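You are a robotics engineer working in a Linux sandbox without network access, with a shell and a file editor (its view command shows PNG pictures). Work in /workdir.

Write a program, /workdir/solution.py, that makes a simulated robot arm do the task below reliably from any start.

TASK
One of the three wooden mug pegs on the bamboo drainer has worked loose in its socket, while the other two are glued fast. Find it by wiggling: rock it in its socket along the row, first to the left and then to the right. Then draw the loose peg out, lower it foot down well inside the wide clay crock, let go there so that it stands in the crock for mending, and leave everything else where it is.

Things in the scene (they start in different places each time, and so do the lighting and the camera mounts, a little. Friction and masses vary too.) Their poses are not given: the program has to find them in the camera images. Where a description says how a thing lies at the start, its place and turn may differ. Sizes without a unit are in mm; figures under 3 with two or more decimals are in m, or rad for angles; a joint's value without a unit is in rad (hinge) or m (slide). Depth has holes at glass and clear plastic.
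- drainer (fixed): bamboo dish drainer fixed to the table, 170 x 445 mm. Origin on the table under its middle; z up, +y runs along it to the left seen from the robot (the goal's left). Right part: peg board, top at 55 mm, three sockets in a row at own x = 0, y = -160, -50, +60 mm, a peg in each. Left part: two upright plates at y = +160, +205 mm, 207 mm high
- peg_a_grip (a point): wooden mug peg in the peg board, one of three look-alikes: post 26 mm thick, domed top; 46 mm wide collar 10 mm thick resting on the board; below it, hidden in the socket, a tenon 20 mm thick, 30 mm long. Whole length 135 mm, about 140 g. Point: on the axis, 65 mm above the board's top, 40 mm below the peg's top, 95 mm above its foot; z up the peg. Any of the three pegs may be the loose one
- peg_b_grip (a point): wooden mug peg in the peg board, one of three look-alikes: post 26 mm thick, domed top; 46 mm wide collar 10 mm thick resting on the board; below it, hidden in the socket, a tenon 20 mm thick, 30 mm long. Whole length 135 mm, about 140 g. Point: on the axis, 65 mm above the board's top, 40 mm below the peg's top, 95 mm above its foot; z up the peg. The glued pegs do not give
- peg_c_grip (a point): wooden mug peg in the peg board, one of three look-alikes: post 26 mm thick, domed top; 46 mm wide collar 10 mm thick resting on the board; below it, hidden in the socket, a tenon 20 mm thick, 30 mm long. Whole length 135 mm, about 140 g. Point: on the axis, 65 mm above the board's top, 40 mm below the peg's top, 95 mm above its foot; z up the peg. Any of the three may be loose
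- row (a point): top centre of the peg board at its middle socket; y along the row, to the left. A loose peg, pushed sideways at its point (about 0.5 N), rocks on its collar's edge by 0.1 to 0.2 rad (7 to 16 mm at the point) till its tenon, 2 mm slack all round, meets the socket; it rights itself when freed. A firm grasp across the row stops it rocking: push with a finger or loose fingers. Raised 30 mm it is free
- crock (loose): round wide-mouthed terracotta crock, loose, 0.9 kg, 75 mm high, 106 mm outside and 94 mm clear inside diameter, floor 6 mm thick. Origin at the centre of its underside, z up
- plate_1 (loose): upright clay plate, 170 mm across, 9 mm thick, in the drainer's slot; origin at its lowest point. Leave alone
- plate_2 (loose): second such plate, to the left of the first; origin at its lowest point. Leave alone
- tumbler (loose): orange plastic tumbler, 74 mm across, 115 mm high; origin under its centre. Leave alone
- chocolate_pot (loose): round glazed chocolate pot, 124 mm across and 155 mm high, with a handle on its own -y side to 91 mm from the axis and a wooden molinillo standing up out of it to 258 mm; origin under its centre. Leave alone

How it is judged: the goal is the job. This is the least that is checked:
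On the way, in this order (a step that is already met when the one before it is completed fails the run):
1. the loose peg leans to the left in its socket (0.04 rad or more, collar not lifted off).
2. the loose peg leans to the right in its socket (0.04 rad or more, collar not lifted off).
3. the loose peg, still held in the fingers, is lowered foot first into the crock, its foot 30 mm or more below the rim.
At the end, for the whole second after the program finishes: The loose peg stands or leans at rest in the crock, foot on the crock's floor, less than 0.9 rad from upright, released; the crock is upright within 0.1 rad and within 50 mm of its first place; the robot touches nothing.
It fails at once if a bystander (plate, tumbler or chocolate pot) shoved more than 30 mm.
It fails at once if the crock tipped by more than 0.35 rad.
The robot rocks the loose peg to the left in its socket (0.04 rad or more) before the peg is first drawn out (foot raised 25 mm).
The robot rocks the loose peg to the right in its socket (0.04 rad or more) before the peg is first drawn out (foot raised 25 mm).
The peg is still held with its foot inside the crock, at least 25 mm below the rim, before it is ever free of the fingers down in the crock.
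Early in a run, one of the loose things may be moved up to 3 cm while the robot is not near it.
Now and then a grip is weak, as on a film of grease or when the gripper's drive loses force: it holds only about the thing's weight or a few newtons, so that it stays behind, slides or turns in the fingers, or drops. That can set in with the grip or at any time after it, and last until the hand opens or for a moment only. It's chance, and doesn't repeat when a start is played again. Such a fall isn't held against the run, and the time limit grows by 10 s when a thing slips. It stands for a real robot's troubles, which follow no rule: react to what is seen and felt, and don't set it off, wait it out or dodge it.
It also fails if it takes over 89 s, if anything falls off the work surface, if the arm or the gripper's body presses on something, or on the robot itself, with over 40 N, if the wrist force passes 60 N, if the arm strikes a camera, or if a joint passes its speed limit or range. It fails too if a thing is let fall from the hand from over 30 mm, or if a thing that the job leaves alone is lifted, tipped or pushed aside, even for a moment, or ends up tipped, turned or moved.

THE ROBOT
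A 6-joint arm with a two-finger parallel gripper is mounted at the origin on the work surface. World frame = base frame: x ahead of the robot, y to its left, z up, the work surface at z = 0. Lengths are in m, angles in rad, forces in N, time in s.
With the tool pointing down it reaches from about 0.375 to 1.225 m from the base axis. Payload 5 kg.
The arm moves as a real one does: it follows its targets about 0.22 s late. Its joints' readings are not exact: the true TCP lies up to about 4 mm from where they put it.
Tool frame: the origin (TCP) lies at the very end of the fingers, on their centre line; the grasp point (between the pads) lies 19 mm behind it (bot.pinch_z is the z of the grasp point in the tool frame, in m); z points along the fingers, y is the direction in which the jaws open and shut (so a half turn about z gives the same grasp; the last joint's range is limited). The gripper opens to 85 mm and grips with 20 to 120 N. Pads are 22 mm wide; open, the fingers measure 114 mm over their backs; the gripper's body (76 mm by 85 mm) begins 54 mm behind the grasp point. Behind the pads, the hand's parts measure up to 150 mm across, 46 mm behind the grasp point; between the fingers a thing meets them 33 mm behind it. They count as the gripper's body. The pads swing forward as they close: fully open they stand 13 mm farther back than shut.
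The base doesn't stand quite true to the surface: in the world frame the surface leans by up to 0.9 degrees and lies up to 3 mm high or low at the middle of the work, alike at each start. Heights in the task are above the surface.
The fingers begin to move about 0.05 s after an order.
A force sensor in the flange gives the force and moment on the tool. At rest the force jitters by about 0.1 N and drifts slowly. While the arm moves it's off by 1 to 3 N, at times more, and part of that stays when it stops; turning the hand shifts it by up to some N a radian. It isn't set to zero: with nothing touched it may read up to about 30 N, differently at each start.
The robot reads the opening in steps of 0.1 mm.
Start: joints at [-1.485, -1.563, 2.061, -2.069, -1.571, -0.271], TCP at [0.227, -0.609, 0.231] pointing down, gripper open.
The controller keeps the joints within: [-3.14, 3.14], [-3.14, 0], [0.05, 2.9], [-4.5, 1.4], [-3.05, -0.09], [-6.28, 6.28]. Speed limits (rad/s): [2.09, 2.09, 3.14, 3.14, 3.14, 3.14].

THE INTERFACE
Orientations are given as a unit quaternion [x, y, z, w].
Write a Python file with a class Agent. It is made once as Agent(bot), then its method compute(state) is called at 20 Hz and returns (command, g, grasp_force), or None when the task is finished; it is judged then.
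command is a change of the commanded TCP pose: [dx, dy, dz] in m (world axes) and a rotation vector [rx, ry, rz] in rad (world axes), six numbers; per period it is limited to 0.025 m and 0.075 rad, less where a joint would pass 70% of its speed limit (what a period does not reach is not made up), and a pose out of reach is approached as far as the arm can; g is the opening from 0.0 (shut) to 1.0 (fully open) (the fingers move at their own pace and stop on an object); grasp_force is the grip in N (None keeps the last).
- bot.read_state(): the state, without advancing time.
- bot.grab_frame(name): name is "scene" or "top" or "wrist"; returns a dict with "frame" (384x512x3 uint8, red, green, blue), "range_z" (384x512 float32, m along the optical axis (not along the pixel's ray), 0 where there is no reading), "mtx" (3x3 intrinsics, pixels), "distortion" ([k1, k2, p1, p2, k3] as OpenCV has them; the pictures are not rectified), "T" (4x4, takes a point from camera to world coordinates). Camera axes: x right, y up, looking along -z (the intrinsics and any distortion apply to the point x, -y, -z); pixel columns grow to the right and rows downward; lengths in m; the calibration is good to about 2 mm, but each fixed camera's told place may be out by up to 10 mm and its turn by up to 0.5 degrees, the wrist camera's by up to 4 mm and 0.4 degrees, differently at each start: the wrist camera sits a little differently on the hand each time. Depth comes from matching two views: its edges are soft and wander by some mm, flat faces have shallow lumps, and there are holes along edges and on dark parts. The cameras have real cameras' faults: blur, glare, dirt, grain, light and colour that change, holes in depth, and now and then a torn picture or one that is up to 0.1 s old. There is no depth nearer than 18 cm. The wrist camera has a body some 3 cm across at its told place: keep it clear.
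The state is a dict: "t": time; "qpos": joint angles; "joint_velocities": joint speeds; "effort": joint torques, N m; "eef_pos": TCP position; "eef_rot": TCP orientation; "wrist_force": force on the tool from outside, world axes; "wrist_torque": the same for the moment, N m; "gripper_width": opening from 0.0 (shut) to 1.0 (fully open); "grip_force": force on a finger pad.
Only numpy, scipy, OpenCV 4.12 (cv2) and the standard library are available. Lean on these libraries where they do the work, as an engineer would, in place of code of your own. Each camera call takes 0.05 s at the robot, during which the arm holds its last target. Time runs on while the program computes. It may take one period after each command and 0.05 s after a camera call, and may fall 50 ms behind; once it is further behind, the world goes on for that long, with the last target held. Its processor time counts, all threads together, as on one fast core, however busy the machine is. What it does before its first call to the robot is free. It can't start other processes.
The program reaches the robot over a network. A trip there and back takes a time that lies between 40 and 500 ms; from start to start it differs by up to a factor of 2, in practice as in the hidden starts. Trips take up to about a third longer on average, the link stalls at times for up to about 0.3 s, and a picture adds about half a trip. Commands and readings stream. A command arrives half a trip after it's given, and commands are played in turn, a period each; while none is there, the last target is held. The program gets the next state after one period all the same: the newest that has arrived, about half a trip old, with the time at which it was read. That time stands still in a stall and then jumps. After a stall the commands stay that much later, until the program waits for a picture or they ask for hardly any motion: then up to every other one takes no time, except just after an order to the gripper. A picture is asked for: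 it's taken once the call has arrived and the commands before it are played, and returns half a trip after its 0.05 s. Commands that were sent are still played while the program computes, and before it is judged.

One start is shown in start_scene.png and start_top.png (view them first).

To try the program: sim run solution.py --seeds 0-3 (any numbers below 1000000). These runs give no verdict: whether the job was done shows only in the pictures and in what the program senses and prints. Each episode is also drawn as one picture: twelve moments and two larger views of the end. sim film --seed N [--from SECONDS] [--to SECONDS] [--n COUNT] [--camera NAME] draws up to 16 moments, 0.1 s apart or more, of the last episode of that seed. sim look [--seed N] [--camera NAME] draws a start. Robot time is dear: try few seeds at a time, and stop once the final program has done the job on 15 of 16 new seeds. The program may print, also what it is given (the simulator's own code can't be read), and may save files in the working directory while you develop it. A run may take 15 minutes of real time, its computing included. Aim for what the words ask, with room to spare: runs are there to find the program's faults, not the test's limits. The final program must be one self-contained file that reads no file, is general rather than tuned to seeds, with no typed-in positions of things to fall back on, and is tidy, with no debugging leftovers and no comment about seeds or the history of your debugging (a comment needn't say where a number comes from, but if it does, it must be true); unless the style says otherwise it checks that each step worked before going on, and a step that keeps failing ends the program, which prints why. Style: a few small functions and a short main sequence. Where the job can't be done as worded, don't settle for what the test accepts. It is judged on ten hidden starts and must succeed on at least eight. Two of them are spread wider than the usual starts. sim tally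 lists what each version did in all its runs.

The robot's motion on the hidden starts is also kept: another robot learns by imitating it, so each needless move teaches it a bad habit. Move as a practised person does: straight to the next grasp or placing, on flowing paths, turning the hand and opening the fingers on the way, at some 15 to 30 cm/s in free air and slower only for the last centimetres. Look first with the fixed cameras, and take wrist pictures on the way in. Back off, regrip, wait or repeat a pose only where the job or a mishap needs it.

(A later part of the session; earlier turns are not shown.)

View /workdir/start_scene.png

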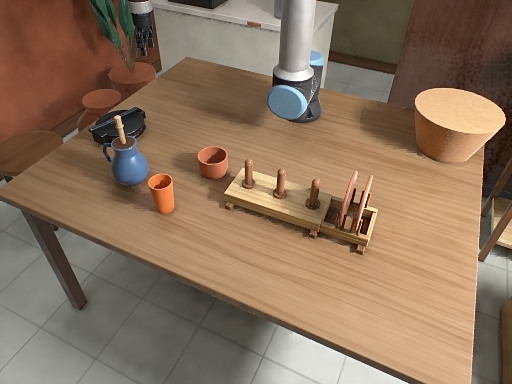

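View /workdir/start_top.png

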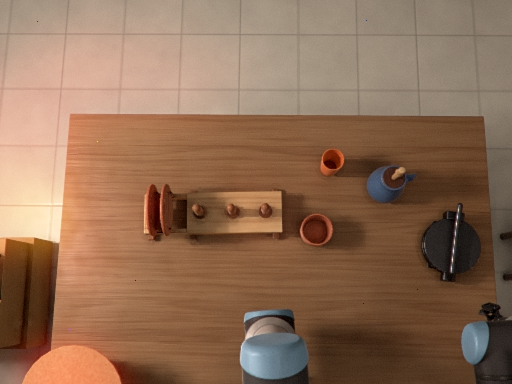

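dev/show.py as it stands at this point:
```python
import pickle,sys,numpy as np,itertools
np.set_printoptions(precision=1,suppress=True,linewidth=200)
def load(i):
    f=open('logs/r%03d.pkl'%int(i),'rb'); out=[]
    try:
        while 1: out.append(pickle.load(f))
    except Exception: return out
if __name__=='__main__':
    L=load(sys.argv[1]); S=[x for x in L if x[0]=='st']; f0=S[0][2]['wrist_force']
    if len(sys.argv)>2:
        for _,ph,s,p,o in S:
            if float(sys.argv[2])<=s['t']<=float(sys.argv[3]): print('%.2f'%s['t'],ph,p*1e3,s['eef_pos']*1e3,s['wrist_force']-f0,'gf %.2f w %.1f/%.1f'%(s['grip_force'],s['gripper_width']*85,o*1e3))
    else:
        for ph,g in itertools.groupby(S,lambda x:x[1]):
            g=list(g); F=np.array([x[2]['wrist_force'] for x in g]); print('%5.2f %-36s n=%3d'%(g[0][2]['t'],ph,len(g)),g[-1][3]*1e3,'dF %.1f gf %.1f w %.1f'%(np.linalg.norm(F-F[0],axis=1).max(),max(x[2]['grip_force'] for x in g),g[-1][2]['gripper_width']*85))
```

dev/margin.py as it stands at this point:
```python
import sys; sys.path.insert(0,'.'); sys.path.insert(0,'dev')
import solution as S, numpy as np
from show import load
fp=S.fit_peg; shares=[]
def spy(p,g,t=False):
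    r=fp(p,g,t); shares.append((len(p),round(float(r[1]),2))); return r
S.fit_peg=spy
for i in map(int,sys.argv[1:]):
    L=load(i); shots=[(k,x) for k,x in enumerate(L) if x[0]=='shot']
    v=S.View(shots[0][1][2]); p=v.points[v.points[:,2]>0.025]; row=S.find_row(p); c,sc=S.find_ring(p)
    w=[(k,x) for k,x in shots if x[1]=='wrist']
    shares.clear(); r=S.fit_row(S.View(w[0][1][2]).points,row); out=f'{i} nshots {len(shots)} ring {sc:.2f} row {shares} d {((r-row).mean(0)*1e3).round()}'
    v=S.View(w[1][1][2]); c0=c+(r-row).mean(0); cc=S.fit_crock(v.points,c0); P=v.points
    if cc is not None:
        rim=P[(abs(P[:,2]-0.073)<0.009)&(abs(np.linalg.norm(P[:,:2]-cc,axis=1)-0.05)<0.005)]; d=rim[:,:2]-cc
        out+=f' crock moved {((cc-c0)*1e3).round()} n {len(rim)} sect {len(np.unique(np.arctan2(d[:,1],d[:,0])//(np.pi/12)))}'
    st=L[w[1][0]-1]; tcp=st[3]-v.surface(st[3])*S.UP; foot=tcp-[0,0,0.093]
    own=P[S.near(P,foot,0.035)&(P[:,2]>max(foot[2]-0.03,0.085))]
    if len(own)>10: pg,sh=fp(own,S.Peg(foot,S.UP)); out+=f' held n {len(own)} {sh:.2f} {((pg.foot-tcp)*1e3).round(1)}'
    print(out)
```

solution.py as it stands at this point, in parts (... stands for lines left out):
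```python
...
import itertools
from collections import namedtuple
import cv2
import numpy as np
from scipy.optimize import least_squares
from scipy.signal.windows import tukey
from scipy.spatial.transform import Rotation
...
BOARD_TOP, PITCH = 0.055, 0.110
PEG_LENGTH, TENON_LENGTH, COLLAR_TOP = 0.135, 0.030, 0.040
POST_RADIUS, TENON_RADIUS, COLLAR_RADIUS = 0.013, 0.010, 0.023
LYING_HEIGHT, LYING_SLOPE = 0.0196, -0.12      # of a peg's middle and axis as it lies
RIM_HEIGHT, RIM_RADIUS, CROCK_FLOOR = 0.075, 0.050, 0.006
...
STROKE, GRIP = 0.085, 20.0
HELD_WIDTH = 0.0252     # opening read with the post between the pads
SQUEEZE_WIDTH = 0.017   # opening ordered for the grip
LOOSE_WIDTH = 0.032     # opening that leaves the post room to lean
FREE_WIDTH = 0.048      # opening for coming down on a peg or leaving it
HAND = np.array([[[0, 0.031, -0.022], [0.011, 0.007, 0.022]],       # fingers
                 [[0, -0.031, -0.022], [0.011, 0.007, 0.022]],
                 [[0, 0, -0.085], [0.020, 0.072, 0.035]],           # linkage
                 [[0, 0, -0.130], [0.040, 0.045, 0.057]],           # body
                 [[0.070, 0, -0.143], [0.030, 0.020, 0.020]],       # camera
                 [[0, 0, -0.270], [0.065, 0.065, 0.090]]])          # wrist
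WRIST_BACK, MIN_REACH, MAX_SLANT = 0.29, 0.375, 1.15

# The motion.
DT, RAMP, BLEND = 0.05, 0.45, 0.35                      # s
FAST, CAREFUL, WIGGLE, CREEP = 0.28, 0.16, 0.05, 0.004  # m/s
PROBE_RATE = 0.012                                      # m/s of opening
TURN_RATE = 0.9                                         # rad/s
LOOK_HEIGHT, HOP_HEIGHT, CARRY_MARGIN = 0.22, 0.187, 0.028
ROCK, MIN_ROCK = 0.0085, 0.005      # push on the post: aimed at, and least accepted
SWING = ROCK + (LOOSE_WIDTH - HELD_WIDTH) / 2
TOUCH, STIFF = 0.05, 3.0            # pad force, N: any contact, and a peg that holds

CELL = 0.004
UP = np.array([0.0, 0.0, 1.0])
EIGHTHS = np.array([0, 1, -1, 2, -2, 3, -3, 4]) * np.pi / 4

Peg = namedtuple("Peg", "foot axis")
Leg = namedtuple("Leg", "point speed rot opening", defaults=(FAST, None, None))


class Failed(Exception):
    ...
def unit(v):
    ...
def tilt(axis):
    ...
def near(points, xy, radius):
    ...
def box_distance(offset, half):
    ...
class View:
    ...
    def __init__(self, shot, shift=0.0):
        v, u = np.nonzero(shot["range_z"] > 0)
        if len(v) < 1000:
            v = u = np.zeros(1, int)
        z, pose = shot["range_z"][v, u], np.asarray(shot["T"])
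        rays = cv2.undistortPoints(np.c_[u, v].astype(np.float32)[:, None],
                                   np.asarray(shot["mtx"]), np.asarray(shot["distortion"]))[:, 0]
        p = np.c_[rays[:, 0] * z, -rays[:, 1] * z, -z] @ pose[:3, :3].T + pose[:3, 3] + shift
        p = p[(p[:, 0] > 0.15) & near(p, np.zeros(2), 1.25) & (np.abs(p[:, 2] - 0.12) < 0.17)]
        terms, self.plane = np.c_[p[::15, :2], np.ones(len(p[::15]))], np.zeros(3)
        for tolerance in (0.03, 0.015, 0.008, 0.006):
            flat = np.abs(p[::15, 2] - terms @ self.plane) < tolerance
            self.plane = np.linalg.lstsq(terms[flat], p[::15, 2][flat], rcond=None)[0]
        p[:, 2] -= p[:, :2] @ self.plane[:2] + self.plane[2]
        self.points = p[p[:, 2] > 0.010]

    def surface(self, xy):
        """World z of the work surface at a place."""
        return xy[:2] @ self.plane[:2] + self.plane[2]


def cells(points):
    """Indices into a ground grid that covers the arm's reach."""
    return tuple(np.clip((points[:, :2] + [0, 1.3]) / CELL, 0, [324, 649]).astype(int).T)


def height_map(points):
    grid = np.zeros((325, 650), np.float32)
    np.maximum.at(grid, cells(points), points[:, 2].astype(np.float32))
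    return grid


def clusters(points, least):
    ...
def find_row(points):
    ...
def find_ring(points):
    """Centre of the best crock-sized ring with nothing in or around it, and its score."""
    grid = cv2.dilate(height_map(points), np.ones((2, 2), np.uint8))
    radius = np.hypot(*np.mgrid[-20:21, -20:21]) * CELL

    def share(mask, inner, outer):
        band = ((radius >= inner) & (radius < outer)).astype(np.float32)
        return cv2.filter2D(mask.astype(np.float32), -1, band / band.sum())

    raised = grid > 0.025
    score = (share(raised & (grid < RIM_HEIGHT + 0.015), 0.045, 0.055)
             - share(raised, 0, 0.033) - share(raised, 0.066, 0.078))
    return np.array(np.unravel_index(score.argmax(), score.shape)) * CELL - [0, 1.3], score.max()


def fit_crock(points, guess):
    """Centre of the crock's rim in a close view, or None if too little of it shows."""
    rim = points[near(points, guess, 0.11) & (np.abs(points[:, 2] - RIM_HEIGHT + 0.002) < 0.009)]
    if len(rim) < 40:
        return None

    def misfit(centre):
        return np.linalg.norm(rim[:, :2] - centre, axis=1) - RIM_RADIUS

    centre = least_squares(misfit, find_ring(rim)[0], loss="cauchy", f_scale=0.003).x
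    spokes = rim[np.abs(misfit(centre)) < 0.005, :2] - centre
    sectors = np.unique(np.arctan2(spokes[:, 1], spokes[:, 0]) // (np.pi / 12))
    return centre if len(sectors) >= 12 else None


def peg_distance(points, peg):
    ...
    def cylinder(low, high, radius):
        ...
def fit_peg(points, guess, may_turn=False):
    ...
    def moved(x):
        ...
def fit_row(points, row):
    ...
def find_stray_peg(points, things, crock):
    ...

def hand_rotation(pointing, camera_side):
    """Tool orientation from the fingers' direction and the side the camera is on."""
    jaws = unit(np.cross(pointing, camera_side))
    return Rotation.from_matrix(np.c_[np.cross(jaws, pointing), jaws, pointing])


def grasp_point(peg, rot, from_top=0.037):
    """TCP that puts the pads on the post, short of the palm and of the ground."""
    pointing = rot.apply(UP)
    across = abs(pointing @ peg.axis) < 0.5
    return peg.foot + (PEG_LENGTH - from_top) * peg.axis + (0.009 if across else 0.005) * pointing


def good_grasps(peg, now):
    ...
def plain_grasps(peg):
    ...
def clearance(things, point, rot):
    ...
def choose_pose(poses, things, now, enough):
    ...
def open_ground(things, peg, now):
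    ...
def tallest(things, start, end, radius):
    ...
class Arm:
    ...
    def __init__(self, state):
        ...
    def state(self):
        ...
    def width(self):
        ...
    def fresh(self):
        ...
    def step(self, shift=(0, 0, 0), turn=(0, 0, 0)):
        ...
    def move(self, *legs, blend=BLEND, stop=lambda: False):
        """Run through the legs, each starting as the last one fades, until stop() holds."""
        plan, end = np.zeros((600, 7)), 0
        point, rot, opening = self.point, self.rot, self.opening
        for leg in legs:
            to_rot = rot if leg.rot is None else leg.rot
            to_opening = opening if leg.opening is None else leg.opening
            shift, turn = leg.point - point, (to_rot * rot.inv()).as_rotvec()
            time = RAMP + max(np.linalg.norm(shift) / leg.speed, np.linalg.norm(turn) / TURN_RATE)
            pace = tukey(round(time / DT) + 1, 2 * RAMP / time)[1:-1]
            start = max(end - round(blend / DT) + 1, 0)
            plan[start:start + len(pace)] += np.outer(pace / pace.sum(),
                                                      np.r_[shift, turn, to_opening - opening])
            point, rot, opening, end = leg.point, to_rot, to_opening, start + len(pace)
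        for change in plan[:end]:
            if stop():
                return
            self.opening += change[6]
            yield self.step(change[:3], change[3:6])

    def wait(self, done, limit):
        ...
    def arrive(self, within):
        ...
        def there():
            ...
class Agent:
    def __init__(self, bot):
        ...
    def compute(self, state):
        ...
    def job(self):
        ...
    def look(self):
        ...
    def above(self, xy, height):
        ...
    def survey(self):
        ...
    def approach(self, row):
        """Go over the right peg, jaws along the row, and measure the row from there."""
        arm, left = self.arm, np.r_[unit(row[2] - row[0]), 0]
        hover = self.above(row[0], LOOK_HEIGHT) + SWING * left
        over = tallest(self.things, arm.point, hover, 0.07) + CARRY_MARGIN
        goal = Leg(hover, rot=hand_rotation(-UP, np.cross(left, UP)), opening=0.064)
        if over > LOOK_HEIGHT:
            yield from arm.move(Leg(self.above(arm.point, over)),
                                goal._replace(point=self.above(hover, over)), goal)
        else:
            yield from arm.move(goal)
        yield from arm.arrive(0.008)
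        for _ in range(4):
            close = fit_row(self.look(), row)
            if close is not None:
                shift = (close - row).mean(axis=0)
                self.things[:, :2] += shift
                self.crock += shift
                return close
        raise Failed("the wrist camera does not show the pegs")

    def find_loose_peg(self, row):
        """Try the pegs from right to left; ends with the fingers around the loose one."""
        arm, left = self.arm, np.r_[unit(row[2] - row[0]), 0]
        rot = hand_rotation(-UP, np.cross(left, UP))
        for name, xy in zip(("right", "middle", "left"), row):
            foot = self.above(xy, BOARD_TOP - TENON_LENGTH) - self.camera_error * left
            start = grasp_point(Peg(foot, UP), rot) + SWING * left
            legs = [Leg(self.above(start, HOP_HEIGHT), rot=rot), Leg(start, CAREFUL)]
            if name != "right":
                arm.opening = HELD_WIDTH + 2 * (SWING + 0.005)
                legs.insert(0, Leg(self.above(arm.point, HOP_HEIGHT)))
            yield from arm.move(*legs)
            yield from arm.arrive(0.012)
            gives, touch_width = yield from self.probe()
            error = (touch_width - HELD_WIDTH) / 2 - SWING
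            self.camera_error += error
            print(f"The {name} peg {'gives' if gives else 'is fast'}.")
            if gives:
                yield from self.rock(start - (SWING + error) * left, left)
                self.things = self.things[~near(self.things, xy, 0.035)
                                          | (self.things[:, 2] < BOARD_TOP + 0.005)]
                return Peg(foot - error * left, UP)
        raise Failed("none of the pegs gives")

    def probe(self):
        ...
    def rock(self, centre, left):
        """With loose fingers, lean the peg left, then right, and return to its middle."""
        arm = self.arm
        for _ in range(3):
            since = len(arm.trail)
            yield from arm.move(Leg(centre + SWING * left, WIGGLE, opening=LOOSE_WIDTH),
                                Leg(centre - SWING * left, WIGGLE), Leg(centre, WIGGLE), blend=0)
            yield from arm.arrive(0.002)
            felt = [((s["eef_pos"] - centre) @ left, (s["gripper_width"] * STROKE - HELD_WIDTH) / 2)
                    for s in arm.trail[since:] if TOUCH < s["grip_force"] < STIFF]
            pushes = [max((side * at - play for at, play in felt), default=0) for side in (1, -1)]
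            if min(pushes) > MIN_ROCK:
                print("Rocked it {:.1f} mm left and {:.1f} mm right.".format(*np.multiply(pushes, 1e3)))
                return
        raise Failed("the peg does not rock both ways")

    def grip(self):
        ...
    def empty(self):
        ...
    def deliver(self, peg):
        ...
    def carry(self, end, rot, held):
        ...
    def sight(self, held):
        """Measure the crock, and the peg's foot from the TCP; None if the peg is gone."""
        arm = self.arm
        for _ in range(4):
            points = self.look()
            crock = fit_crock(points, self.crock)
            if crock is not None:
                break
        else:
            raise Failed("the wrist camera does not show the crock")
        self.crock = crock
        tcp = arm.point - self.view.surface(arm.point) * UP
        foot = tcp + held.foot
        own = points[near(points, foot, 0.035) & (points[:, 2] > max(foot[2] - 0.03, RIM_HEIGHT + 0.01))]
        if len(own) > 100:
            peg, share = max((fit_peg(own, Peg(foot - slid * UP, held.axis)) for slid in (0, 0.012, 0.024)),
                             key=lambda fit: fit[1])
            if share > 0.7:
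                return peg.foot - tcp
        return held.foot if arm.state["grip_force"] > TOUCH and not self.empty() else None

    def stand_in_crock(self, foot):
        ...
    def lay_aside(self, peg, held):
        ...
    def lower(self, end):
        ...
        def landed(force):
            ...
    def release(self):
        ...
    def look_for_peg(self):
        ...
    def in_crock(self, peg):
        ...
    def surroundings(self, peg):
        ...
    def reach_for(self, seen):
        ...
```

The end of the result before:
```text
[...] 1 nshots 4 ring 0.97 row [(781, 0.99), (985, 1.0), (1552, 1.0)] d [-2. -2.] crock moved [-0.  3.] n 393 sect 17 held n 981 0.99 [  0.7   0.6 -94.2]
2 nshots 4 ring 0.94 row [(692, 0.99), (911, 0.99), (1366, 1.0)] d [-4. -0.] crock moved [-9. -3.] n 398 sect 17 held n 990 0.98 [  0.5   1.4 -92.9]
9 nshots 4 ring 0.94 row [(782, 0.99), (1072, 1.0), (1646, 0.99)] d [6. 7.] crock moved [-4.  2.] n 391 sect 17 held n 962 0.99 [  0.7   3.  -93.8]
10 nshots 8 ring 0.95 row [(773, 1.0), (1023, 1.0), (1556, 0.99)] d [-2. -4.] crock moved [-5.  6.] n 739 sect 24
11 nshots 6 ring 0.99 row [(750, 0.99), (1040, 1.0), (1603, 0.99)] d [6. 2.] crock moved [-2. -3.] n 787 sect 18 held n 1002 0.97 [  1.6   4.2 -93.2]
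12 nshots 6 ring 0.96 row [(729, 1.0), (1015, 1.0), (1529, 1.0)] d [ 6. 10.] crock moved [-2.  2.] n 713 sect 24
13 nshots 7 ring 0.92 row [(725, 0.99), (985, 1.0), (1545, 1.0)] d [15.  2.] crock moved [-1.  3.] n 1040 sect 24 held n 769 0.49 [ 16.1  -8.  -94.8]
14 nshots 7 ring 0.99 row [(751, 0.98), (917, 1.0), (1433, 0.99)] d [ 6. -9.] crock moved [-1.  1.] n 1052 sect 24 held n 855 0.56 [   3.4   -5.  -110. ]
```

```bash
cd /workdir; python3 dev/show.py 12 20.5 22.7 | awk 'NR%3==0'; python3 - <<'E'
s=open('solution.py').read()
def cut(a,b,new):
    global s
    i=s.index(a); j=s.index(b,i) if b else len(s)
    s=s[:i]+new+s[j:]
def rep(a,b):
    global s
    assert a in s,a
    s=s.replace(a,b)
cut('        v, u = np.nonzero(shot','    def surface(','''        z, pose = shot["range_z"].ravel(), np.asarray(shot["T"])
        pixels = np.indices(shot["range_z"].shape, np.float32)[::-1].reshape(2, -1).T.copy()
        rays = cv2.undistortPoints(pixels[:, None], np.asarray(shot["mtx"]),
                                   np.asarray(shot["distortion"]))[:, 0]
        p = np.c_[rays[:, 0] * z, -rays[:, 1] * z, -z][z > 0] @ pose[:3, :3].T + pose[:3, 3] + shift
        p = p[(p[:, 0] > 0.15) & near(p, np.zeros(2), 1.25) & (p[:, 2] > -0.05) & (p[:, 2] < 0.29)]
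        sample, self.plane = p[::15], np.zeros(3)
        terms = np.c_[sample[:, :2], np.ones(len(sample))]
        for tolerance in (0.03, 0.015, 0.008, 0.006):
            flat = np.abs(sample[:, 2] - terms @ self.plane) < tolerance
            self.plane = np.linalg.lstsq(terms[flat], sample[flat, 2], rcond=None)[0]
        p[:, 2] -= self.surface(p)
        self.points = p[p[:, 2] > 0.010]

''')
rep("return xy[:2] @ self.plane[:2]","return xy[..., :2] @ self.plane[:2]")
rep("CELL = 0.004\n","CELL, GRID_SHAPE, GRID_CORNER = 0.004, (325, 650), np.array([0.0, -1.3])\n")
rep("    return tuple(np.clip((points[:, :2] + [0, 1.3]) / CELL, 0, [324, 649]).astype(int).T)","    index = ((points[:, :2] - GRID_CORNER) / CELL).astype(int)\n    return tuple(np.clip(index, 0, np.subtract(GRID_SHAPE, 1)).T)")
rep("np.zeros((325, 650), np.float32)","np.zeros(GRID_SHAPE, np.float32)")
rep("    return np.array(np.unravel_index(score.argmax(), score.shape)) * CELL - [0, 1.3], score.max()","    return GRID_CORNER + CELL * np.array(np.unravel_index(score.argmax(), GRID_SHAPE)), score.max()")
rep("len(sectors) >= 12","len(sectors) >= 10")
rep("        tcp = arm.point - self.view.surface(arm.point) * UP\n","        tcp = self.bot.read_state()[\"eef_pos\"] - self.view.surface(arm.point) * UP\n")
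cut("        plan, end = np.zeros","    def wait(",'''        plan = np.zeros((0, 7))
        point, rot, opening = self.point, self.rot, self.opening
        for leg in legs:
            to_rot = rot if leg.rot is None else leg.rot
            to_opening = opening if leg.opening is None else leg.opening
            shift, turn = leg.point - point, (to_rot * rot.inv()).as_rotvec()
            time = RAMP + max(np.linalg.norm(shift) / leg.speed, np.linalg.norm(turn) / TURN_RATE)
            pace = tukey(round(time / DT) + 1, 2 * RAMP / time)[1:-1]
            start = max(len(plan) - round(blend / DT), 0)
            plan = np.pad(plan, ((0, start + len(pace) - len(plan)), (0, 0)))
            plan[start:] += np.outer(pace / pace.sum(), np.r_[shift, turn, to_opening - opening])
            point, rot, opening = leg.point, to_rot, to_opening
        for change in plan:
            if stop():
                return
            self.opening += change[6]
            yield self.step(change[:3], change[3:6])

''')
rep("DT, RAMP, BLEND = 0.05, 0.45, 0.35 ","DT, RAMP, BLEND = 0.05, 0.45, 0.30 ")
rep("""        goal = Leg(hover, rot=hand_rotation(-UP, np.cross(left, UP)), opening=0.064)""","""        goal = Leg(hover, rot=hand_rotation(-UP, np.cross(left, UP)), opening=probe_opening(0.0075))""")
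rep("arm.opening = HELD_WIDTH + 2 * (SWING + 0.005)","arm.opening = probe_opening(0.005)")
rep("def grasp_point(",'''def probe_opening(gap):
    """Opening that leaves a gap between the post and the finger that is to push it."""
    return HELD_WIDTH + 2 * (SWING + gap)


def grasp_point(''')
rep("""                print("Rocked it {:.1f} mm left and {:.1f} mm right.".format(*np.multiply(pushes, 1e3)))""","""                print(f"Rocked it {pushes[0] * 1e3:.1f} mm left and {pushes[1] * 1e3:.1f} mm right.")""")
rep("ROCK, MIN_ROCK = 0.0085, 0.005      # push on the post: aimed at, and least accepted\nSWING = ROCK + (LOOSE_WIDTH - HELD_WIDTH) / 2\nTOUCH, STIFF = 0.05, 3.0            # pad","ROCK, MIN_ROCK = 0.0085, 0.005      # push on the post: aimed at, and least accepted\nSWING = ROCK + (LOOSE_WIDTH - HELD_WIDTH) / 2           # hand travel to each side\nTOUCH, STIFF = 0.05, 3.0            # pad")
open('solution.py','w').write(s)
E
cat solution.py; python3 dev/margin.py 0 11; python3 - <<'E'
import sys; sys.path.insert(0,'/workdir')
import solution as S, numpy as np, pickle
f=pickle.load(open('/workdir/data/p_0.pkl','rb'))['top'][0]; f=dict(f,range_z=f['range_z']*0)
v=S.View(f); print(S.find_row(v.points),S.find_ring(v.points),S.fit_crock(v.points,np.zeros(2)),S.find_stray_peg(v.points,v.points,np.zeros(2)))
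E
```

```text
20.52 reach_for/move [570.3 382.8 239. ] [562.9 331.9 238.7] [ 1.2 -0.4 -0. ] gf 0.00 w 48.0/48.0
20.79 reach_for/move [571.7 392.1 233.3] [566.5 356.6 238.9] [0.5 0.5 0.3] gf 0.00 w 48.0/48.0
20.94 reach_for/move [572.  394.2 214.3] [567.3 362.8 238.8] [0.6 0.  0.9] gf 0.00 w 48.0/48.0
21.08 reach_for/move [572.2 393.5 195.9] [568.9 373.2 239. ] [-0.9  1.6  0.9] gf 0.00 w 48.0/48.0
21.25 reach_for/move [572.9 391.5 185.5] [570.9 385.7 236.2] [-0.8  1.4  1.8] gf 0.00 w 48.0/48.0
21.39 reach_for/move [573.8 388.7 174.2] [571.8 391.6 225.1] [-1.5  2.5  1.4] gf 0.00 w 48.0/48.0
21.54 reach_for/move [574.8 385.9 162.8] [572.1 393.2 207.8] [-1.9  2.7  1.5] gf 0.00 w 48.0/48.0
21.68 reach_for/move [575.7 383.1 151.4] [572.5 392.5 194.4] [-1.8  3.4  1.5] gf 0.00 w 48.0/48.0
21.84 reach_for/move [576.7 380.4 140.2] [573.3 390.4 182. ] [-1.9  3.   1.2] gf 0.00 w 48.0/48.0
21.99 reach_for/move [577.4 378.3 131.9] [574.2 387.8 170.5] [-1.7  2.8  1.3] gf 0.00 w 48.0/48.0
22.14 reach_for/move [577.6 377.6 129. ] [575.2 385.1 159.1] [-1.4  2.4  1. ] gf 0.00 w 48.0/48.0
22.29 reach_for/arrive/wait [577.6 377.6 128.9] [576.1 382.3 147.8] [-1.9  1.9  1.1] gf 0.00 w 48.0/48.0
22.43 reach_for/arrive/wait [577.6 377.6 128.9] [576.8 380.  138.4] [-1.2  3.1  0.9] gf 0.00 w 48.0/48.0
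22.59 reach_for/arrive/wait [577.6 377.6 128.9] [577.3 378.3 131.8] [-1.2  2.4  0.8] gf 0.00 w 48.0/48.0
"""Find the drainer's loose peg by wiggling, draw it out and stand it in the crock.

The top camera gives the layout, the wrist camera refines it on the way in.
A peg is tried by closing one finger against it, so the gripper's drive limits
the force on a glued one. Lengths are in m; a "height" is above the work surface.
"""
import itertools
from collections import namedtuple

import cv2
import numpy as np
from scipy.optimize import least_squares
from scipy.signal.windows import tukey
from scipy.spatial.transform import Rotation

# The things.
BOARD_TOP, PITCH = 0.055, 0.110
PEG_LENGTH, TENON_LENGTH, COLLAR_TOP = 0.135, 0.030, 0.040
POST_RADIUS, TENON_RADIUS, COLLAR_RADIUS = 0.013, 0.010, 0.023
LYING_HEIGHT, LYING_SLOPE = 0.0196, -0.12      # of a peg's middle and axis as it lies
RIM_HEIGHT, RIM_RADIUS, CROCK_FLOOR = 0.075, 0.050, 0.006

# The hand. Its boxes are (centre, half size) in the tool frame.
STROKE, GRIP = 0.085, 20.0
HELD_WIDTH = 0.0252     # opening read with the post between the pads
SQUEEZE_WIDTH = 0.017   # opening ordered for the grip
LOOSE_WIDTH = 0.032     # opening that leaves the post room to lean
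FREE_WIDTH = 0.048      # opening for coming down on a peg or leaving it
HAND = np.array([[[0, 0.031, -0.022], [0.011, 0.007, 0.022]],       # fingers
                 [[0, -0.031, -0.022], [0.011, 0.007, 0.022]],
                 [[0, 0, -0.085], [0.020, 0.072, 0.035]],           # linkage
                 [[0, 0, -0.130], [0.040, 0.045, 0.057]],           # body
                 [[0.070, 0, -0.143], [0.030, 0.020, 0.020]],       # camera
                 [[0, 0, -0.270], [0.065, 0.065, 0.090]]])          # wrist
WRIST_BACK, MIN_REACH, MAX_SLANT = 0.29, 0.375, 1.15

# The motion.
DT, RAMP, BLEND = 0.05, 0.45, 0.30                      # s
FAST, CAREFUL, WIGGLE, CREEP = 0.28, 0.16, 0.05, 0.004  # m/s
PROBE_RATE = 0.012                                      # m/s of opening
TURN_RATE = 0.9                                         # rad/s
LOOK_HEIGHT, HOP_HEIGHT, CARRY_MARGIN = 0.22, 0.187, 0.028
ROCK, MIN_ROCK = 0.0085, 0.005      # push on the post: aimed at, and least accepted
SWING = ROCK + (LOOSE_WIDTH - HELD_WIDTH) / 2           # hand travel to each side
TOUCH, STIFF = 0.05, 3.0            # pad force, N: any contact, and a peg that holds

CELL, GRID_SHAPE, GRID_CORNER = 0.004, (325, 650), np.array([0.0, -1.3])
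UP = np.array([0.0, 0.0, 1.0])
EIGHTHS = np.array([0, 1, -1, 2, -2, 3, -3, 4]) * np.pi / 4

Peg = namedtuple("Peg", "foot axis")
Leg = namedtuple("Leg", "point speed rot opening", defaults=(FAST, None, None))


class Failed(Exception):
    """A step could not be done; the message says why."""


# ---------------------------------------------------------------- seeing

def unit(v):
    return v / np.linalg.norm(v)


def tilt(axis):
    return np.arccos(np.clip(axis[2], -1, 1))


def near(points, xy, radius):
    return np.linalg.norm(points[:, :2] - xy[:2], axis=1) < radius


def box_distance(offset, half):
    """Signed distance to a box, in any number of dimensions."""
    d = np.abs(offset) - half
    return np.linalg.norm(np.maximum(d, 0), axis=-1) + np.minimum(d.max(axis=-1), 0)


class View:
    """One depth picture: what stands on the surface, as rows of (x, y, height)."""

    def __init__(self, shot, shift=0.0):
        z, pose = shot["range_z"].ravel(), np.asarray(shot["T"])
        pixels = np.indices(shot["range_z"].shape, np.float32)[::-1].reshape(2, -1).T.copy()
        rays = cv2.undistortPoints(pixels[:, None], np.asarray(shot["mtx"]),
                                   np.asarray(shot["distortion"]))[:, 0]
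        p = np.c_[rays[:, 0] * z, -rays[:, 1] * z, -z][z > 0] @ pose[:3, :3].T + pose[:3, 3] + shift
        p = p[(p[:, 0] > 0.15) & near(p, np.zeros(2), 1.25) & (p[:, 2] > -0.05) & (p[:, 2] < 0.29)]
        sample, self.plane = p[::15], np.zeros(3)
        terms = np.c_[sample[:, :2], np.ones(len(sample))]
        for tolerance in (0.03, 0.015, 0.008, 0.006):
            flat = np.abs(sample[:, 2] - terms @ self.plane) < tolerance
            self.plane = np.linalg.lstsq(terms[flat], sample[flat, 2], rcond=None)[0]
        p[:, 2] -= self.surface(p)
        self.points = p[p[:, 2] > 0.010]

    def surface(self, xy):
        """World z of the work surface at a place."""
        return xy[..., :2] @ self.plane[:2] + self.plane[2]


def cells(points):
    """Indices into a ground grid that covers the arm's reach."""
    index = ((points[:, :2] - GRID_CORNER) / CELL).astype(int)
    return tuple(np.clip(index, 0, np.subtract(GRID_SHAPE, 1)).T)


def height_map(points):
    grid = np.zeros(GRID_SHAPE, np.float32)
    np.maximum.at(grid, cells(points), points[:, 2].astype(np.float32))
    return grid


def clusters(points, least):
    """Groups of points that hang together when seen from above."""
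    filled = cv2.dilate((height_map(points) > 0).astype(np.uint8), np.ones((3, 3), np.uint8))
    labels = cv2.connectedComponents(filled)[1][cells(points)]
    return [points[labels == i] for i in np.flatnonzero(np.bincount(labels) >= least)]


def find_row(points):
    """Places of the three pegs, from right to left, or None."""
    posts = [np.median(c[:, :2], axis=0) for c in clusters(points[points[:, 2] > 0.115], 5)
             if np.ptp(c[:, :2], axis=0).max() < 0.055 and 0.13 < c[:, 2].max() < 0.185]
    for three in itertools.combinations(sorted(posts, key=lambda p: p[1]), 3):
        row = np.mean(three, axis=0) + np.outer([-PITCH, 0, PITCH], unit(three[2] - three[0]))
        if np.abs(row - three).max() < 0.012:
            return row
    return None


def find_ring(points):
    """Centre of the best crock-sized ring with nothing in or around it, and its score."""
    grid = cv2.dilate(height_map(points), np.ones((2, 2), np.uint8))
    radius = np.hypot(*np.mgrid[-20:21, -20:21]) * CELL

    def share(mask, inner, outer):
        band = ((radius >= inner) & (radius < outer)).astype(np.float32)
        return cv2.filter2D(mask.astype(np.float32), -1, band / band.sum())

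    raised = grid > 0.025
    score = (share(raised & (grid < RIM_HEIGHT + 0.015), 0.045, 0.055)
             - share(raised, 0, 0.033) - share(raised, 0.066, 0.078))
    return GRID_CORNER + CELL * np.array(np.unravel_index(score.argmax(), GRID_SHAPE)), score.max()


def fit_crock(points, guess):
    """Centre of the crock's rim in a close view, or None if too little of it shows."""
    rim = points[near(points, guess, 0.11) & (np.abs(points[:, 2] - RIM_HEIGHT + 0.002) < 0.009)]
    if len(rim) < 40:
        return None

    def misfit(centre):
        return np.linalg.norm(rim[:, :2] - centre, axis=1) - RIM_RADIUS

    centre = least_squares(misfit, find_ring(rim)[0], loss="cauchy", f_scale=0.003).x
    spokes = rim[np.abs(misfit(centre)) < 0.005, :2] - centre
    sectors = np.unique(np.arctan2(spokes[:, 1], spokes[:, 0]) // (np.pi / 12))
    return centre if len(sectors) >= 10 else None


def peg_distance(points, peg):
    """Signed distance of points from a peg's surface."""
    along = (points - peg.foot) @ peg.axis
    out = np.linalg.norm(points - peg.foot - np.outer(along, peg.axis), axis=1)

    def cylinder(low, high, radius):
        return box_distance(np.c_[along - (low + high) / 2, out], [(high - low) / 2, radius])

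    post = np.hypot(along - np.clip(along, COLLAR_TOP, PEG_LENGTH - POST_RADIUS), out) - POST_RADIUS
    return np.min([post, cylinder(0, TENON_LENGTH, TENON_RADIUS),
                   cylinder(TENON_LENGTH, COLLAR_TOP, COLLAR_RADIUS)], axis=0)


def fit_peg(points, guess, may_turn=False):
    """Fit the peg's shape to points. Returns it and the share of points that lie on it."""
    points = points[::len(points) // 300 + 1]

    def moved(x):
        axis = unit(guess.axis + 10 * x[3:]) if may_turn else guess.axis
        return Peg(guess.foot + x[:3] + (guess.axis - axis) * PEG_LENGTH / 2, axis)

    fit = least_squares(lambda x: np.r_[peg_distance(points, moved(x)), 0.05 * x],
                        np.zeros(6 if may_turn else 3), loss="soft_l1", f_scale=0.0015,
                        x_scale=0.01, max_nfev=25)
    peg = moved(fit.x)
    return peg, np.mean(np.abs(peg_distance(points, peg)) < 0.003)


def fit_row(points, row):
    """Places of the three pegs from those that show in a close view, or None."""
    seen = {}
    for i, xy in enumerate(row):
        post = points[near(points, xy, 0.04) & (points[:, 2] > BOARD_TOP + 0.02)]
        if len(post) > 60:
            foot = np.r_[np.median(post[:, :2], axis=0), BOARD_TOP - TENON_LENGTH]
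            peg, share = fit_peg(post, Peg(foot, UP))
            if share > 0.6:
                seen[i] = peg.foot[:2]
    if len(seen) < 2:
        return None
    first, last = min(seen), max(seen)
    return seen[first] + np.outer(np.arange(3) - first, PITCH * unit(seen[last] - seen[first]))


def find_stray_peg(points, things, crock):
    """The peg, in any pose, among the points that the known things do not explain."""
    known = cv2.dilate(height_map(things), np.ones((5, 5), np.uint8))[cells(points)]
    wall = (near(points, crock, RIM_RADIUS + 0.012) & ~near(points, crock, RIM_RADIUS - 0.016)
            & (points[:, 2] < RIM_HEIGHT + 0.008))
    board = (np.abs(points[:, 2] - BOARD_TOP) < 0.006) & (known > BOARD_TOP - 0.015)
    best, most = None, 0
    for group in clusters(points[(points[:, 2] > known + 0.012) & ~wall], 80):
        middle = group.mean(axis=0)
        main = np.linalg.svd(group - middle, full_matrices=False)[2][0]
        if not 0.06 < np.ptp(group @ main) < 0.19:
            continue
        around = points[near(points, middle, 0.1) & ~board & ~wall]
        for axis in (main, -main, UP):
            top = np.percentile((group - middle) @ axis, 99)
            peg, share = fit_peg(group, Peg(middle + (top - PEG_LENGTH) * axis, axis), True)
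            gaps = peg_distance(around, peg)
            apart = np.sum(np.abs(gaps) < 0.003) > 0.72 * np.sum(gaps < 0.012)
            resting = -0.005 < peg.foot[2] and peg.axis[2] > -0.6
            if apart and resting and share > 0.6 and share * len(group) > most:
                best, most = peg, share * len(group)
    return best


# ---------------------------------------------------------------- planning

def hand_rotation(pointing, camera_side):
    """Tool orientation from the fingers' direction and the side the camera is on."""
    jaws = unit(np.cross(pointing, camera_side))
    return Rotation.from_matrix(np.c_[np.cross(jaws, pointing), jaws, pointing])


def probe_opening(gap):
    """Opening that leaves a gap between the post and the finger that is to push it."""
    return HELD_WIDTH + 2 * (SWING + gap)


def grasp_point(peg, rot, from_top=0.037):
    """TCP that puts the pads on the post, short of the palm and of the ground."""
    pointing = rot.apply(UP)
    across = abs(pointing @ peg.axis) < 0.5
    return peg.foot + (PEG_LENGTH - from_top) * peg.axis + (0.009 if across else 0.005) * pointing


def good_grasps(peg, now):
    """Poses from which the peg can be stood up: along it, or slanting if it lies."""
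    if tilt(peg.axis) < 0.85:
        along = hand_rotation(-peg.axis, now.apply([1, 0, 0]))
        rots = [along * Rotation.from_euler("z", a) for a in EIGHTHS]
    else:
        to_top = unit(peg.axis * [1, 1, 0])
        rots = [hand_rotation(-np.cos(a) * UP - np.sin(a) * to_top, UP) for a in (0.85, 0.72)]
    return [(grasp_point(peg, r), r) for r in rots]


def plain_grasps(peg):
    """Poses straight from above for a peg that leans or lies."""
    rots = [hand_rotation(-UP, side * peg.axis) for side in (1, -1)]
    places = (0.06, 0.04, 0.025) if tilt(peg.axis) > 1.0 else (0.03,)
    return [(grasp_point(peg, r, from_top), r) for r in rots for from_top in places]


def clearance(things, point, rot):
    """Least gap between the hand and the things; negative if the arm cannot slant so."""
    pointing = rot.apply(UP)
    wrist = np.linalg.norm((point - WRIST_BACK * pointing)[:2])
    if tilt(-pointing) > MAX_SLANT or (tilt(-pointing) > 0.1 and wrist < MIN_REACH):
        return -1.0
    local = rot.inv().apply(things[near(things, point, 0.4)] - point)
    return min(box_distance(local - centre, half).min(initial=1.0) for centre, half in HAND)


def choose_pose(poses, things, now, enough):
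    """Of the (point, rotation) poses with most room, the least turn away; None if none fits."""
    gaps = [min(clearance(things, *pose), enough) for pose in poses]
    best = max(range(len(poses)), key=lambda i: (gaps[i], -(poses[i][1] * now.inv()).magnitude()))
    return poses[best] if gaps[best] > 0.002 else None


def open_ground(things, peg, now):
    """The nearest pose in which the peg lies free, with room for a good grasp."""
    middle = (peg.foot + PEG_LENGTH / 2 * peg.axis)[:2]
    lying = unit(unit(peg.axis * [1, 1, 0]) + LYING_SLOPE * UP)
    steps = sorted(itertools.product(np.linspace(-0.24, 0.24, 13), repeat=2), key=np.linalg.norm)
    for xy in middle + steps:
        if MIN_REACH + 0.04 < np.linalg.norm(xy) < 0.75 and not near(things, xy, 0.10).any():
            for angle in EIGHTHS:
                axis = Rotation.from_euler("z", angle).apply(lying)
                laid = Peg(np.r_[xy, LYING_HEIGHT] - PEG_LENGTH / 2 * axis, axis)
                if clearance(things, *good_grasps(laid, now)[0]) > 0.025:
                    return laid
    raise Failed("there is no open ground to lay the peg on")


def tallest(things, start, end, radius):
    """Height of the tallest thing within a radius of a straight way."""
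    way = np.any([near(things, p, radius) for p in np.linspace(start, end, 25)], axis=0)
< truncated lines 317-387 >
...t, self.arm, self.script = bot, None, self.job()
        self.camera_error = 0.0     # of the wrist camera along the jaws, learnt by touch
        self.view = self.things = self.crock = None

    def compute(self, state):
        self.arm = self.arm or Arm(state)
        self.arm.trail.append(state)
        try:
            return next(self.script, None)
        except Failed as reason:
            print(f"Stopped: {reason}.")
            return None

    def job(self):
        row = self.survey()
        row = yield from self.approach(row)
        peg = yield from self.find_loose_peg(row)
        for _ in range(5):
            placed = (yield from self.grip()) and (yield from self.deliver(peg))
            peg = yield from self.look_for_peg()
            if placed and self.in_crock(peg):
                print("The loose peg stands in the crock.")
                return
            print("The peg is not standing in the crock yet; taking it again.")
            peg = yield from self.reach_for(peg)
        raise Failed("the peg keeps slipping")

    def look(self):
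        """Take a wrist picture; returns its points."""
        shift = self.arm.rot.apply([0, self.camera_error, 0])
        self.view = View(self.bot.grab_frame("wrist"), shift)
        return self.view.points

    def above(self, xy, height):
        return np.r_[xy[:2], self.view.surface(xy) + height]

    def survey(self):
        """Find the row, the crock and whatever is in the way with the fixed cameras."""
        for camera in ("top", "top", "scene", "top", "scene"):
            self.view = View(self.bot.grab_frame(camera))
            points = self.view.points
            robot = near(points, self.arm.point, 0.16) | near(points, np.zeros(2), 0.28)
            self.things = points[(points[:, 2] > 0.025) & ~robot]
            row, (self.crock, score) = find_row(self.things), find_ring(self.things)
            if row is not None and score > 0.4:
                self.things = self.things[~near(self.things, self.crock, RIM_RADIUS + 0.015)]
                return row
        raise Failed("the fixed cameras do not show the three pegs and the crock")

    def approach(self, row):
        """Go over the right peg, jaws along the row, and measure the row from there."""
        arm, left = self.arm, np.r_[unit(row[2] - row[0]), 0]
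        hover = self.above(row[0], LOOK_HEIGHT) + SWING * left
        over = tallest(self.things, arm.point, hover, 0.07) + CARRY_MARGIN
        goal = Leg(hover, rot=hand_rotation(-UP, np.cross(left, UP)), opening=probe_opening(0.0075))
        if over > LOOK_HEIGHT:
            yield from arm.move(Leg(self.above(arm.point, over)),
                                goal._replace(point=self.above(hover, over)), goal)
        else:
            yield from arm.move(goal)
        yield from arm.arrive(0.008)
        for _ in range(4):
            close = fit_row(self.look(), row)
            if close is not None:
                shift = (close - row).mean(axis=0)
                self.things[:, :2] += shift
                self.crock += shift
                return close
        raise Failed("the wrist camera does not show the pegs")

    def find_loose_peg(self, row):
        """Try the pegs from right to left; ends with the fingers around the loose one."""
        arm, left = self.arm, np.r_[unit(row[2] - row[0]), 0]
        rot = hand_rotation(-UP, np.cross(left, UP))
        for name, xy in zip(("right", "middle", "left"), row):
            foot = self.above(xy, BOARD_TOP - TENON_LENGTH) - self.camera_error * left
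            start = grasp_point(Peg(foot, UP), rot) + SWING * left
            legs = [Leg(self.above(start, HOP_HEIGHT), rot=rot), Leg(start, CAREFUL)]
            if name != "right":
                arm.opening = probe_opening(0.005)
                legs.insert(0, Leg(self.above(arm.point, HOP_HEIGHT)))
            yield from arm.move(*legs)
            yield from arm.arrive(0.012)
            gives, touch_width = yield from self.probe()
            error = (touch_width - HELD_WIDTH) / 2 - SWING
            self.camera_error += error
            print(f"The {name} peg {'gives' if gives else 'is fast'}.")
            if gives:
                yield from self.rock(start - (SWING + error) * left, left)
                self.things = self.things[~near(self.things, xy, 0.035)
                                          | (self.things[:, 2] < BOARD_TOP + 0.005)]
                return Peg(foot - error * left, UP)
        raise Failed("none of the pegs gives")

    def probe(self):
        """Close the right finger on the peg: does it give, and at what opening was it met?"""
        arm, touch_width, clear_width = self.arm, None, self.arm.opening
        for _ in range(round(5.0 / DT)):
            force = arm.state["grip_force"]
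            if touch_width is None and force > TOUCH:
                touch_width = (clear_width + arm.width) / 2
            clear_width = arm.width
            if force > STIFF:
                break
            if touch_width is not None and touch_width - arm.width > 0.004:
                return True, touch_width
            if arm.fresh:
                arm.opening = max(arm.opening - PROBE_RATE * DT, LOOSE_WIDTH)
            yield arm.step()
        if touch_width is None:
            raise Failed("the finger did not meet the peg")
        return False, touch_width

    def rock(self, centre, left):
        """With loose fingers, lean the peg left, then right, and return to its middle."""
        arm = self.arm
        for _ in range(3):
            since = len(arm.trail)
            yield from arm.move(Leg(centre + SWING * left, WIGGLE, opening=LOOSE_WIDTH),
                                Leg(centre - SWING * left, WIGGLE), Leg(centre, WIGGLE), blend=0)
            yield from arm.arrive(0.002)
            felt = [((s["eef_pos"] - centre) @ left, (s["gripper_width"] * STROKE - HELD_WIDTH) / 2)
                    for s in arm.trail[since:] if TOUCH < s["grip_force"] < STIFF]
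            pushes = [max((side * at - play for at, play in felt), default=0) for side in (1, -1)]
            if min(pushes) > MIN_ROCK:
                print(f"Rocked it {pushes[0] * 1e3:.1f} mm left and {pushes[1] * 1e3:.1f} mm right.")
                return
        raise Failed("the peg does not rock both ways")

    def grip(self):
        """Close on the post; True if it is held firmly."""
        arm = self.arm
        for _ in range(2):
            arm.opening = SQUEEZE_WIDTH
            if (yield from arm.wait(lambda: arm.state["grip_force"] > GRIP / 2, 1.2)):
                return not self.empty()
            arm.opening = FREE_WIDTH
            yield from arm.wait(lambda: arm.width > LOOSE_WIDTH, 1.0)
        return False

    def empty(self):
        """The fingers have closed past the post's width with nothing between them."""
        return self.arm.width < HELD_WIDTH - 0.004 and self.arm.state["grip_force"] < TOUCH

    def deliver(self, peg):
        """Stand the held peg in the crock; False if it is lost or has to be laid down first."""
        arm = self.arm
        held = Peg(*arm.rot.inv().apply([peg.foot - arm.point, peg.axis]))
        upright = Rotation.align_vectors(UP, peg.axis)[0] * arm.rot
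        rots = [Rotation.from_euler("z", a) * upright for a in np.arange(12) * np.pi / 6]
        floor = self.above(self.crock, CROCK_FLOOR)
        pose = choose_pose([(floor - r.apply(held.foot), r) for r in rots], self.things, arm.rot, 0.04)
        if pose is None:
            yield from self.lay_aside(peg, held)
            return False
        if not (yield from self.carry(*pose, held)):
            return False
        foot = self.sight(Peg(*arm.rot.apply(held)))
        return foot is not None and (yield from self.stand_in_crock(foot))

    def carry(self, end, rot, held):
        """Lift the peg and take it over the things to above a pose; False if it is lost."""
        arm = self.arm
        hanging = max(-rot.apply(held.foot)[2], COLLAR_RADIUS)
        height = tallest(self.things, arm.point, end, 0.06) + hanging
        if (rot * arm.rot.inv()).magnitude() > 0.1:
            height = max(height, tallest(self.things, arm.point, end, 0.2))
        height += CARRY_MARGIN
        yield from arm.move(Leg(self.above(arm.point, height)),
                            Leg(self.above(end, height), rot=rot), stop=self.empty)
        yield from arm.arrive(0.008)
        return not self.empty()

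    def sight(self, held):
        """Measure the crock, and the peg's foot from the TCP; None if the peg is gone."""
        arm = self.arm
        for _ in range(4):
            points = self.look()
            crock = fit_crock(points, self.crock)
            if crock is not None:
                break
        else:
            raise Failed("the wrist camera does not show the crock")
        self.crock = crock
        tcp = self.bot.read_state()["eef_pos"] - self.view.surface(arm.point) * UP
        foot = tcp + held.foot
        own = points[near(points, foot, 0.035) & (points[:, 2] > max(foot[2] - 0.03, RIM_HEIGHT + 0.01))]
        if len(own) > 100:
            peg, share = max((fit_peg(own, Peg(foot - slid * UP, held.axis)) for slid in (0, 0.012, 0.024)),
                             key=lambda fit: fit[1])
            if share > 0.7:
                return peg.foot - tcp
        return held.foot if arm.state["grip_force"] > TOUCH and not self.empty() else None

    def stand_in_crock(self, foot):
        """Lower the foot to the crock's floor and let go; False if that went wrong."""
        arm = self.arm
        end = self.above(self.crock, CROCK_FLOOR) - foot
        yield from self.lower(end)
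        depth = RIM_HEIGHT - CROCK_FLOOR - (arm.state["eef_pos"][2] - end[2])
        held = not self.empty()
        yield from self.release()
        return held and depth > 0.035

    def lay_aside(self, peg, held):
        """Lay the peg on open ground, where it can be taken better."""
        arm = self.arm
        laid = open_ground(self.surroundings(peg), peg, arm.rot)
        heading = np.angle(complex(*laid.axis[:2]) / complex(*peg.axis[:2]))
        turn = Rotation.from_euler("z", heading)
        rot = Rotation.align_vectors(laid.axis, turn.apply(peg.axis))[0] * turn * arm.rot
        end = self.above(laid.foot, laid.foot[2]) - rot.apply(held.foot)
        if (yield from self.carry(end, rot, held)):
            yield from self.lower(end)
            yield from self.release()

    def lower(self, end):
        """Go down to where the peg should land, then creep on until it is felt to."""
        arm = self.arm
        unloaded = arm.state["wrist_force"][2]

        def landed(force):
            return self.empty() or arm.state["wrist_force"][2] - unloaded > force

        legs = [Leg(end + 0.002 * UP, CAREFUL)]
        if not near(end[None], arm.point, 0.008):
            legs.insert(0, Leg(np.r_[end[:2], arm.point[2]]))
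        yield from arm.move(*legs, stop=lambda: landed(8.0))
        while not landed(3.0) and arm.point[2] > end[2] - 0.009:
            yield arm.step(-CREEP * DT * UP * arm.fresh)

    def release(self):
        """Open the fingers, taking back the part of the descent that is still under way."""
        arm = self.arm
        arm.opening = FREE_WIDTH
        yield arm.step(UP * np.clip((arm.state["eef_pos"][2] - arm.point[2]) / 2, 0, 0.02))
        if not (yield from arm.wait(lambda: arm.width > HELD_WIDTH + 0.002, 1.5)):
            raise Failed("the fingers do not open")

    def look_for_peg(self):
        """Draw the open hand back and find the peg once it is at rest."""
        arm, place, last = self.arm, self.arm.point, None
        arm.opening = FREE_WIDTH
        pointing = arm.rot.apply(UP)
        if tilt(-pointing) > 0.2:
            level = Rotation.align_vectors(-UP, pointing)[0] * arm.rot
            back = arm.point - 0.06 * pointing
            yield from arm.move(Leg(back), Leg(self.above(back, 0.30)),
                                Leg(self.above(place, 0.30), rot=level))
        for height in (LOOK_HEIGHT, 0.30, 0.42):
            if self.above(place, height)[2] > arm.point[2]:
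                yield from arm.move(Leg(self.above(place, height)))
            yield from arm.arrive(0.008)
            for _ in range(30):
                points = self.look()
                crock = fit_crock(points, self.crock)
                self.crock = self.crock if crock is None else crock
                peg = find_stray_peg(points, self.things, self.crock)
                if peg is None:
                    break
                if tilt(peg.axis) < 0.06 or (last and np.abs(peg.foot - last.foot).max() < 0.002
                                             and peg.axis @ last.axis > 0.999):
                    return peg
                last = peg
                yield from arm.wait(lambda: False, 0.3)
        raise Failed("the peg is not to be seen at rest")

    def in_crock(self, peg):
        return (np.linalg.norm(peg.foot[:2] - self.crock) < RIM_RADIUS
                and peg.foot[2] < CROCK_FLOOR + 0.02 and tilt(peg.axis) < 0.9)

    def surroundings(self, peg):
        """Everything but the peg: the last wrist picture and the tall things beyond it."""
        points = self.view.points[::3]
        level = Peg(peg.foot - self.view.surface(peg.foot) * UP, peg.axis)
        return np.r_[points[(peg_distance(points, level) > 0.010) & (points[:, 2] > 0.02)],
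                     self.things[self.things[:, 2] > RIM_HEIGHT + 0.015]]

    def reach_for(self, seen):
        """Bring the open fingers around a peg that was seen; returns it in world coordinates."""
        arm, peg = self.arm, Peg(self.above(seen.foot, seen.foot[2]), seen.axis)
        others = self.surroundings(peg)
        pose = choose_pose(good_grasps(seen, arm.rot), others, arm.rot, 0.008)
        if pose is None and tilt(seen.axis) > 0.1:
            pose = choose_pose(plain_grasps(seen), others, arm.rot, 0.008)
        if pose is None:
            raise Failed("the peg lies where the fingers cannot get around it")
        point, rot = self.above(pose[0], pose[0][2]), pose[1]
        before = point - rot.apply(0.07 * UP)
        legs = [Leg(before, rot=rot), Leg(point, CAREFUL / 2)]
        if (rot * arm.rot.inv()).magnitude() > 0.1 or not near(before[None], arm.point, 0.05):
            over = max(tallest(others, arm.point, before, 0.2) + CARRY_MARGIN, LOOK_HEIGHT)
            legs[:0] = [Leg(self.above(arm.point, over)), Leg(self.above(before, over), rot=rot)]
        yield from arm.move(*legs)
        yield from arm.arrive(0.002)
        return peg
0 nshots 4 ring 0.93 row [(757, 0.99), (957, 1.0), (1484, 1.0)] d [ 12. -11.] crock moved [-5.  1.] n 367 sect 17 held n 978 0.98 [  0.9   6.3 -92.9]
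11 nshots 6 ring 0.99 row [(750, 0.99), (1040, 1.0), (1603, 0.99)] d [6. 2.] crock moved [-2. -3.] n 787 sect 18 held n 1002 0.97 [  1.6   4.2 -93.2]
None (array([ 0. , -1.3]), np.float32(0.0)) None None
```

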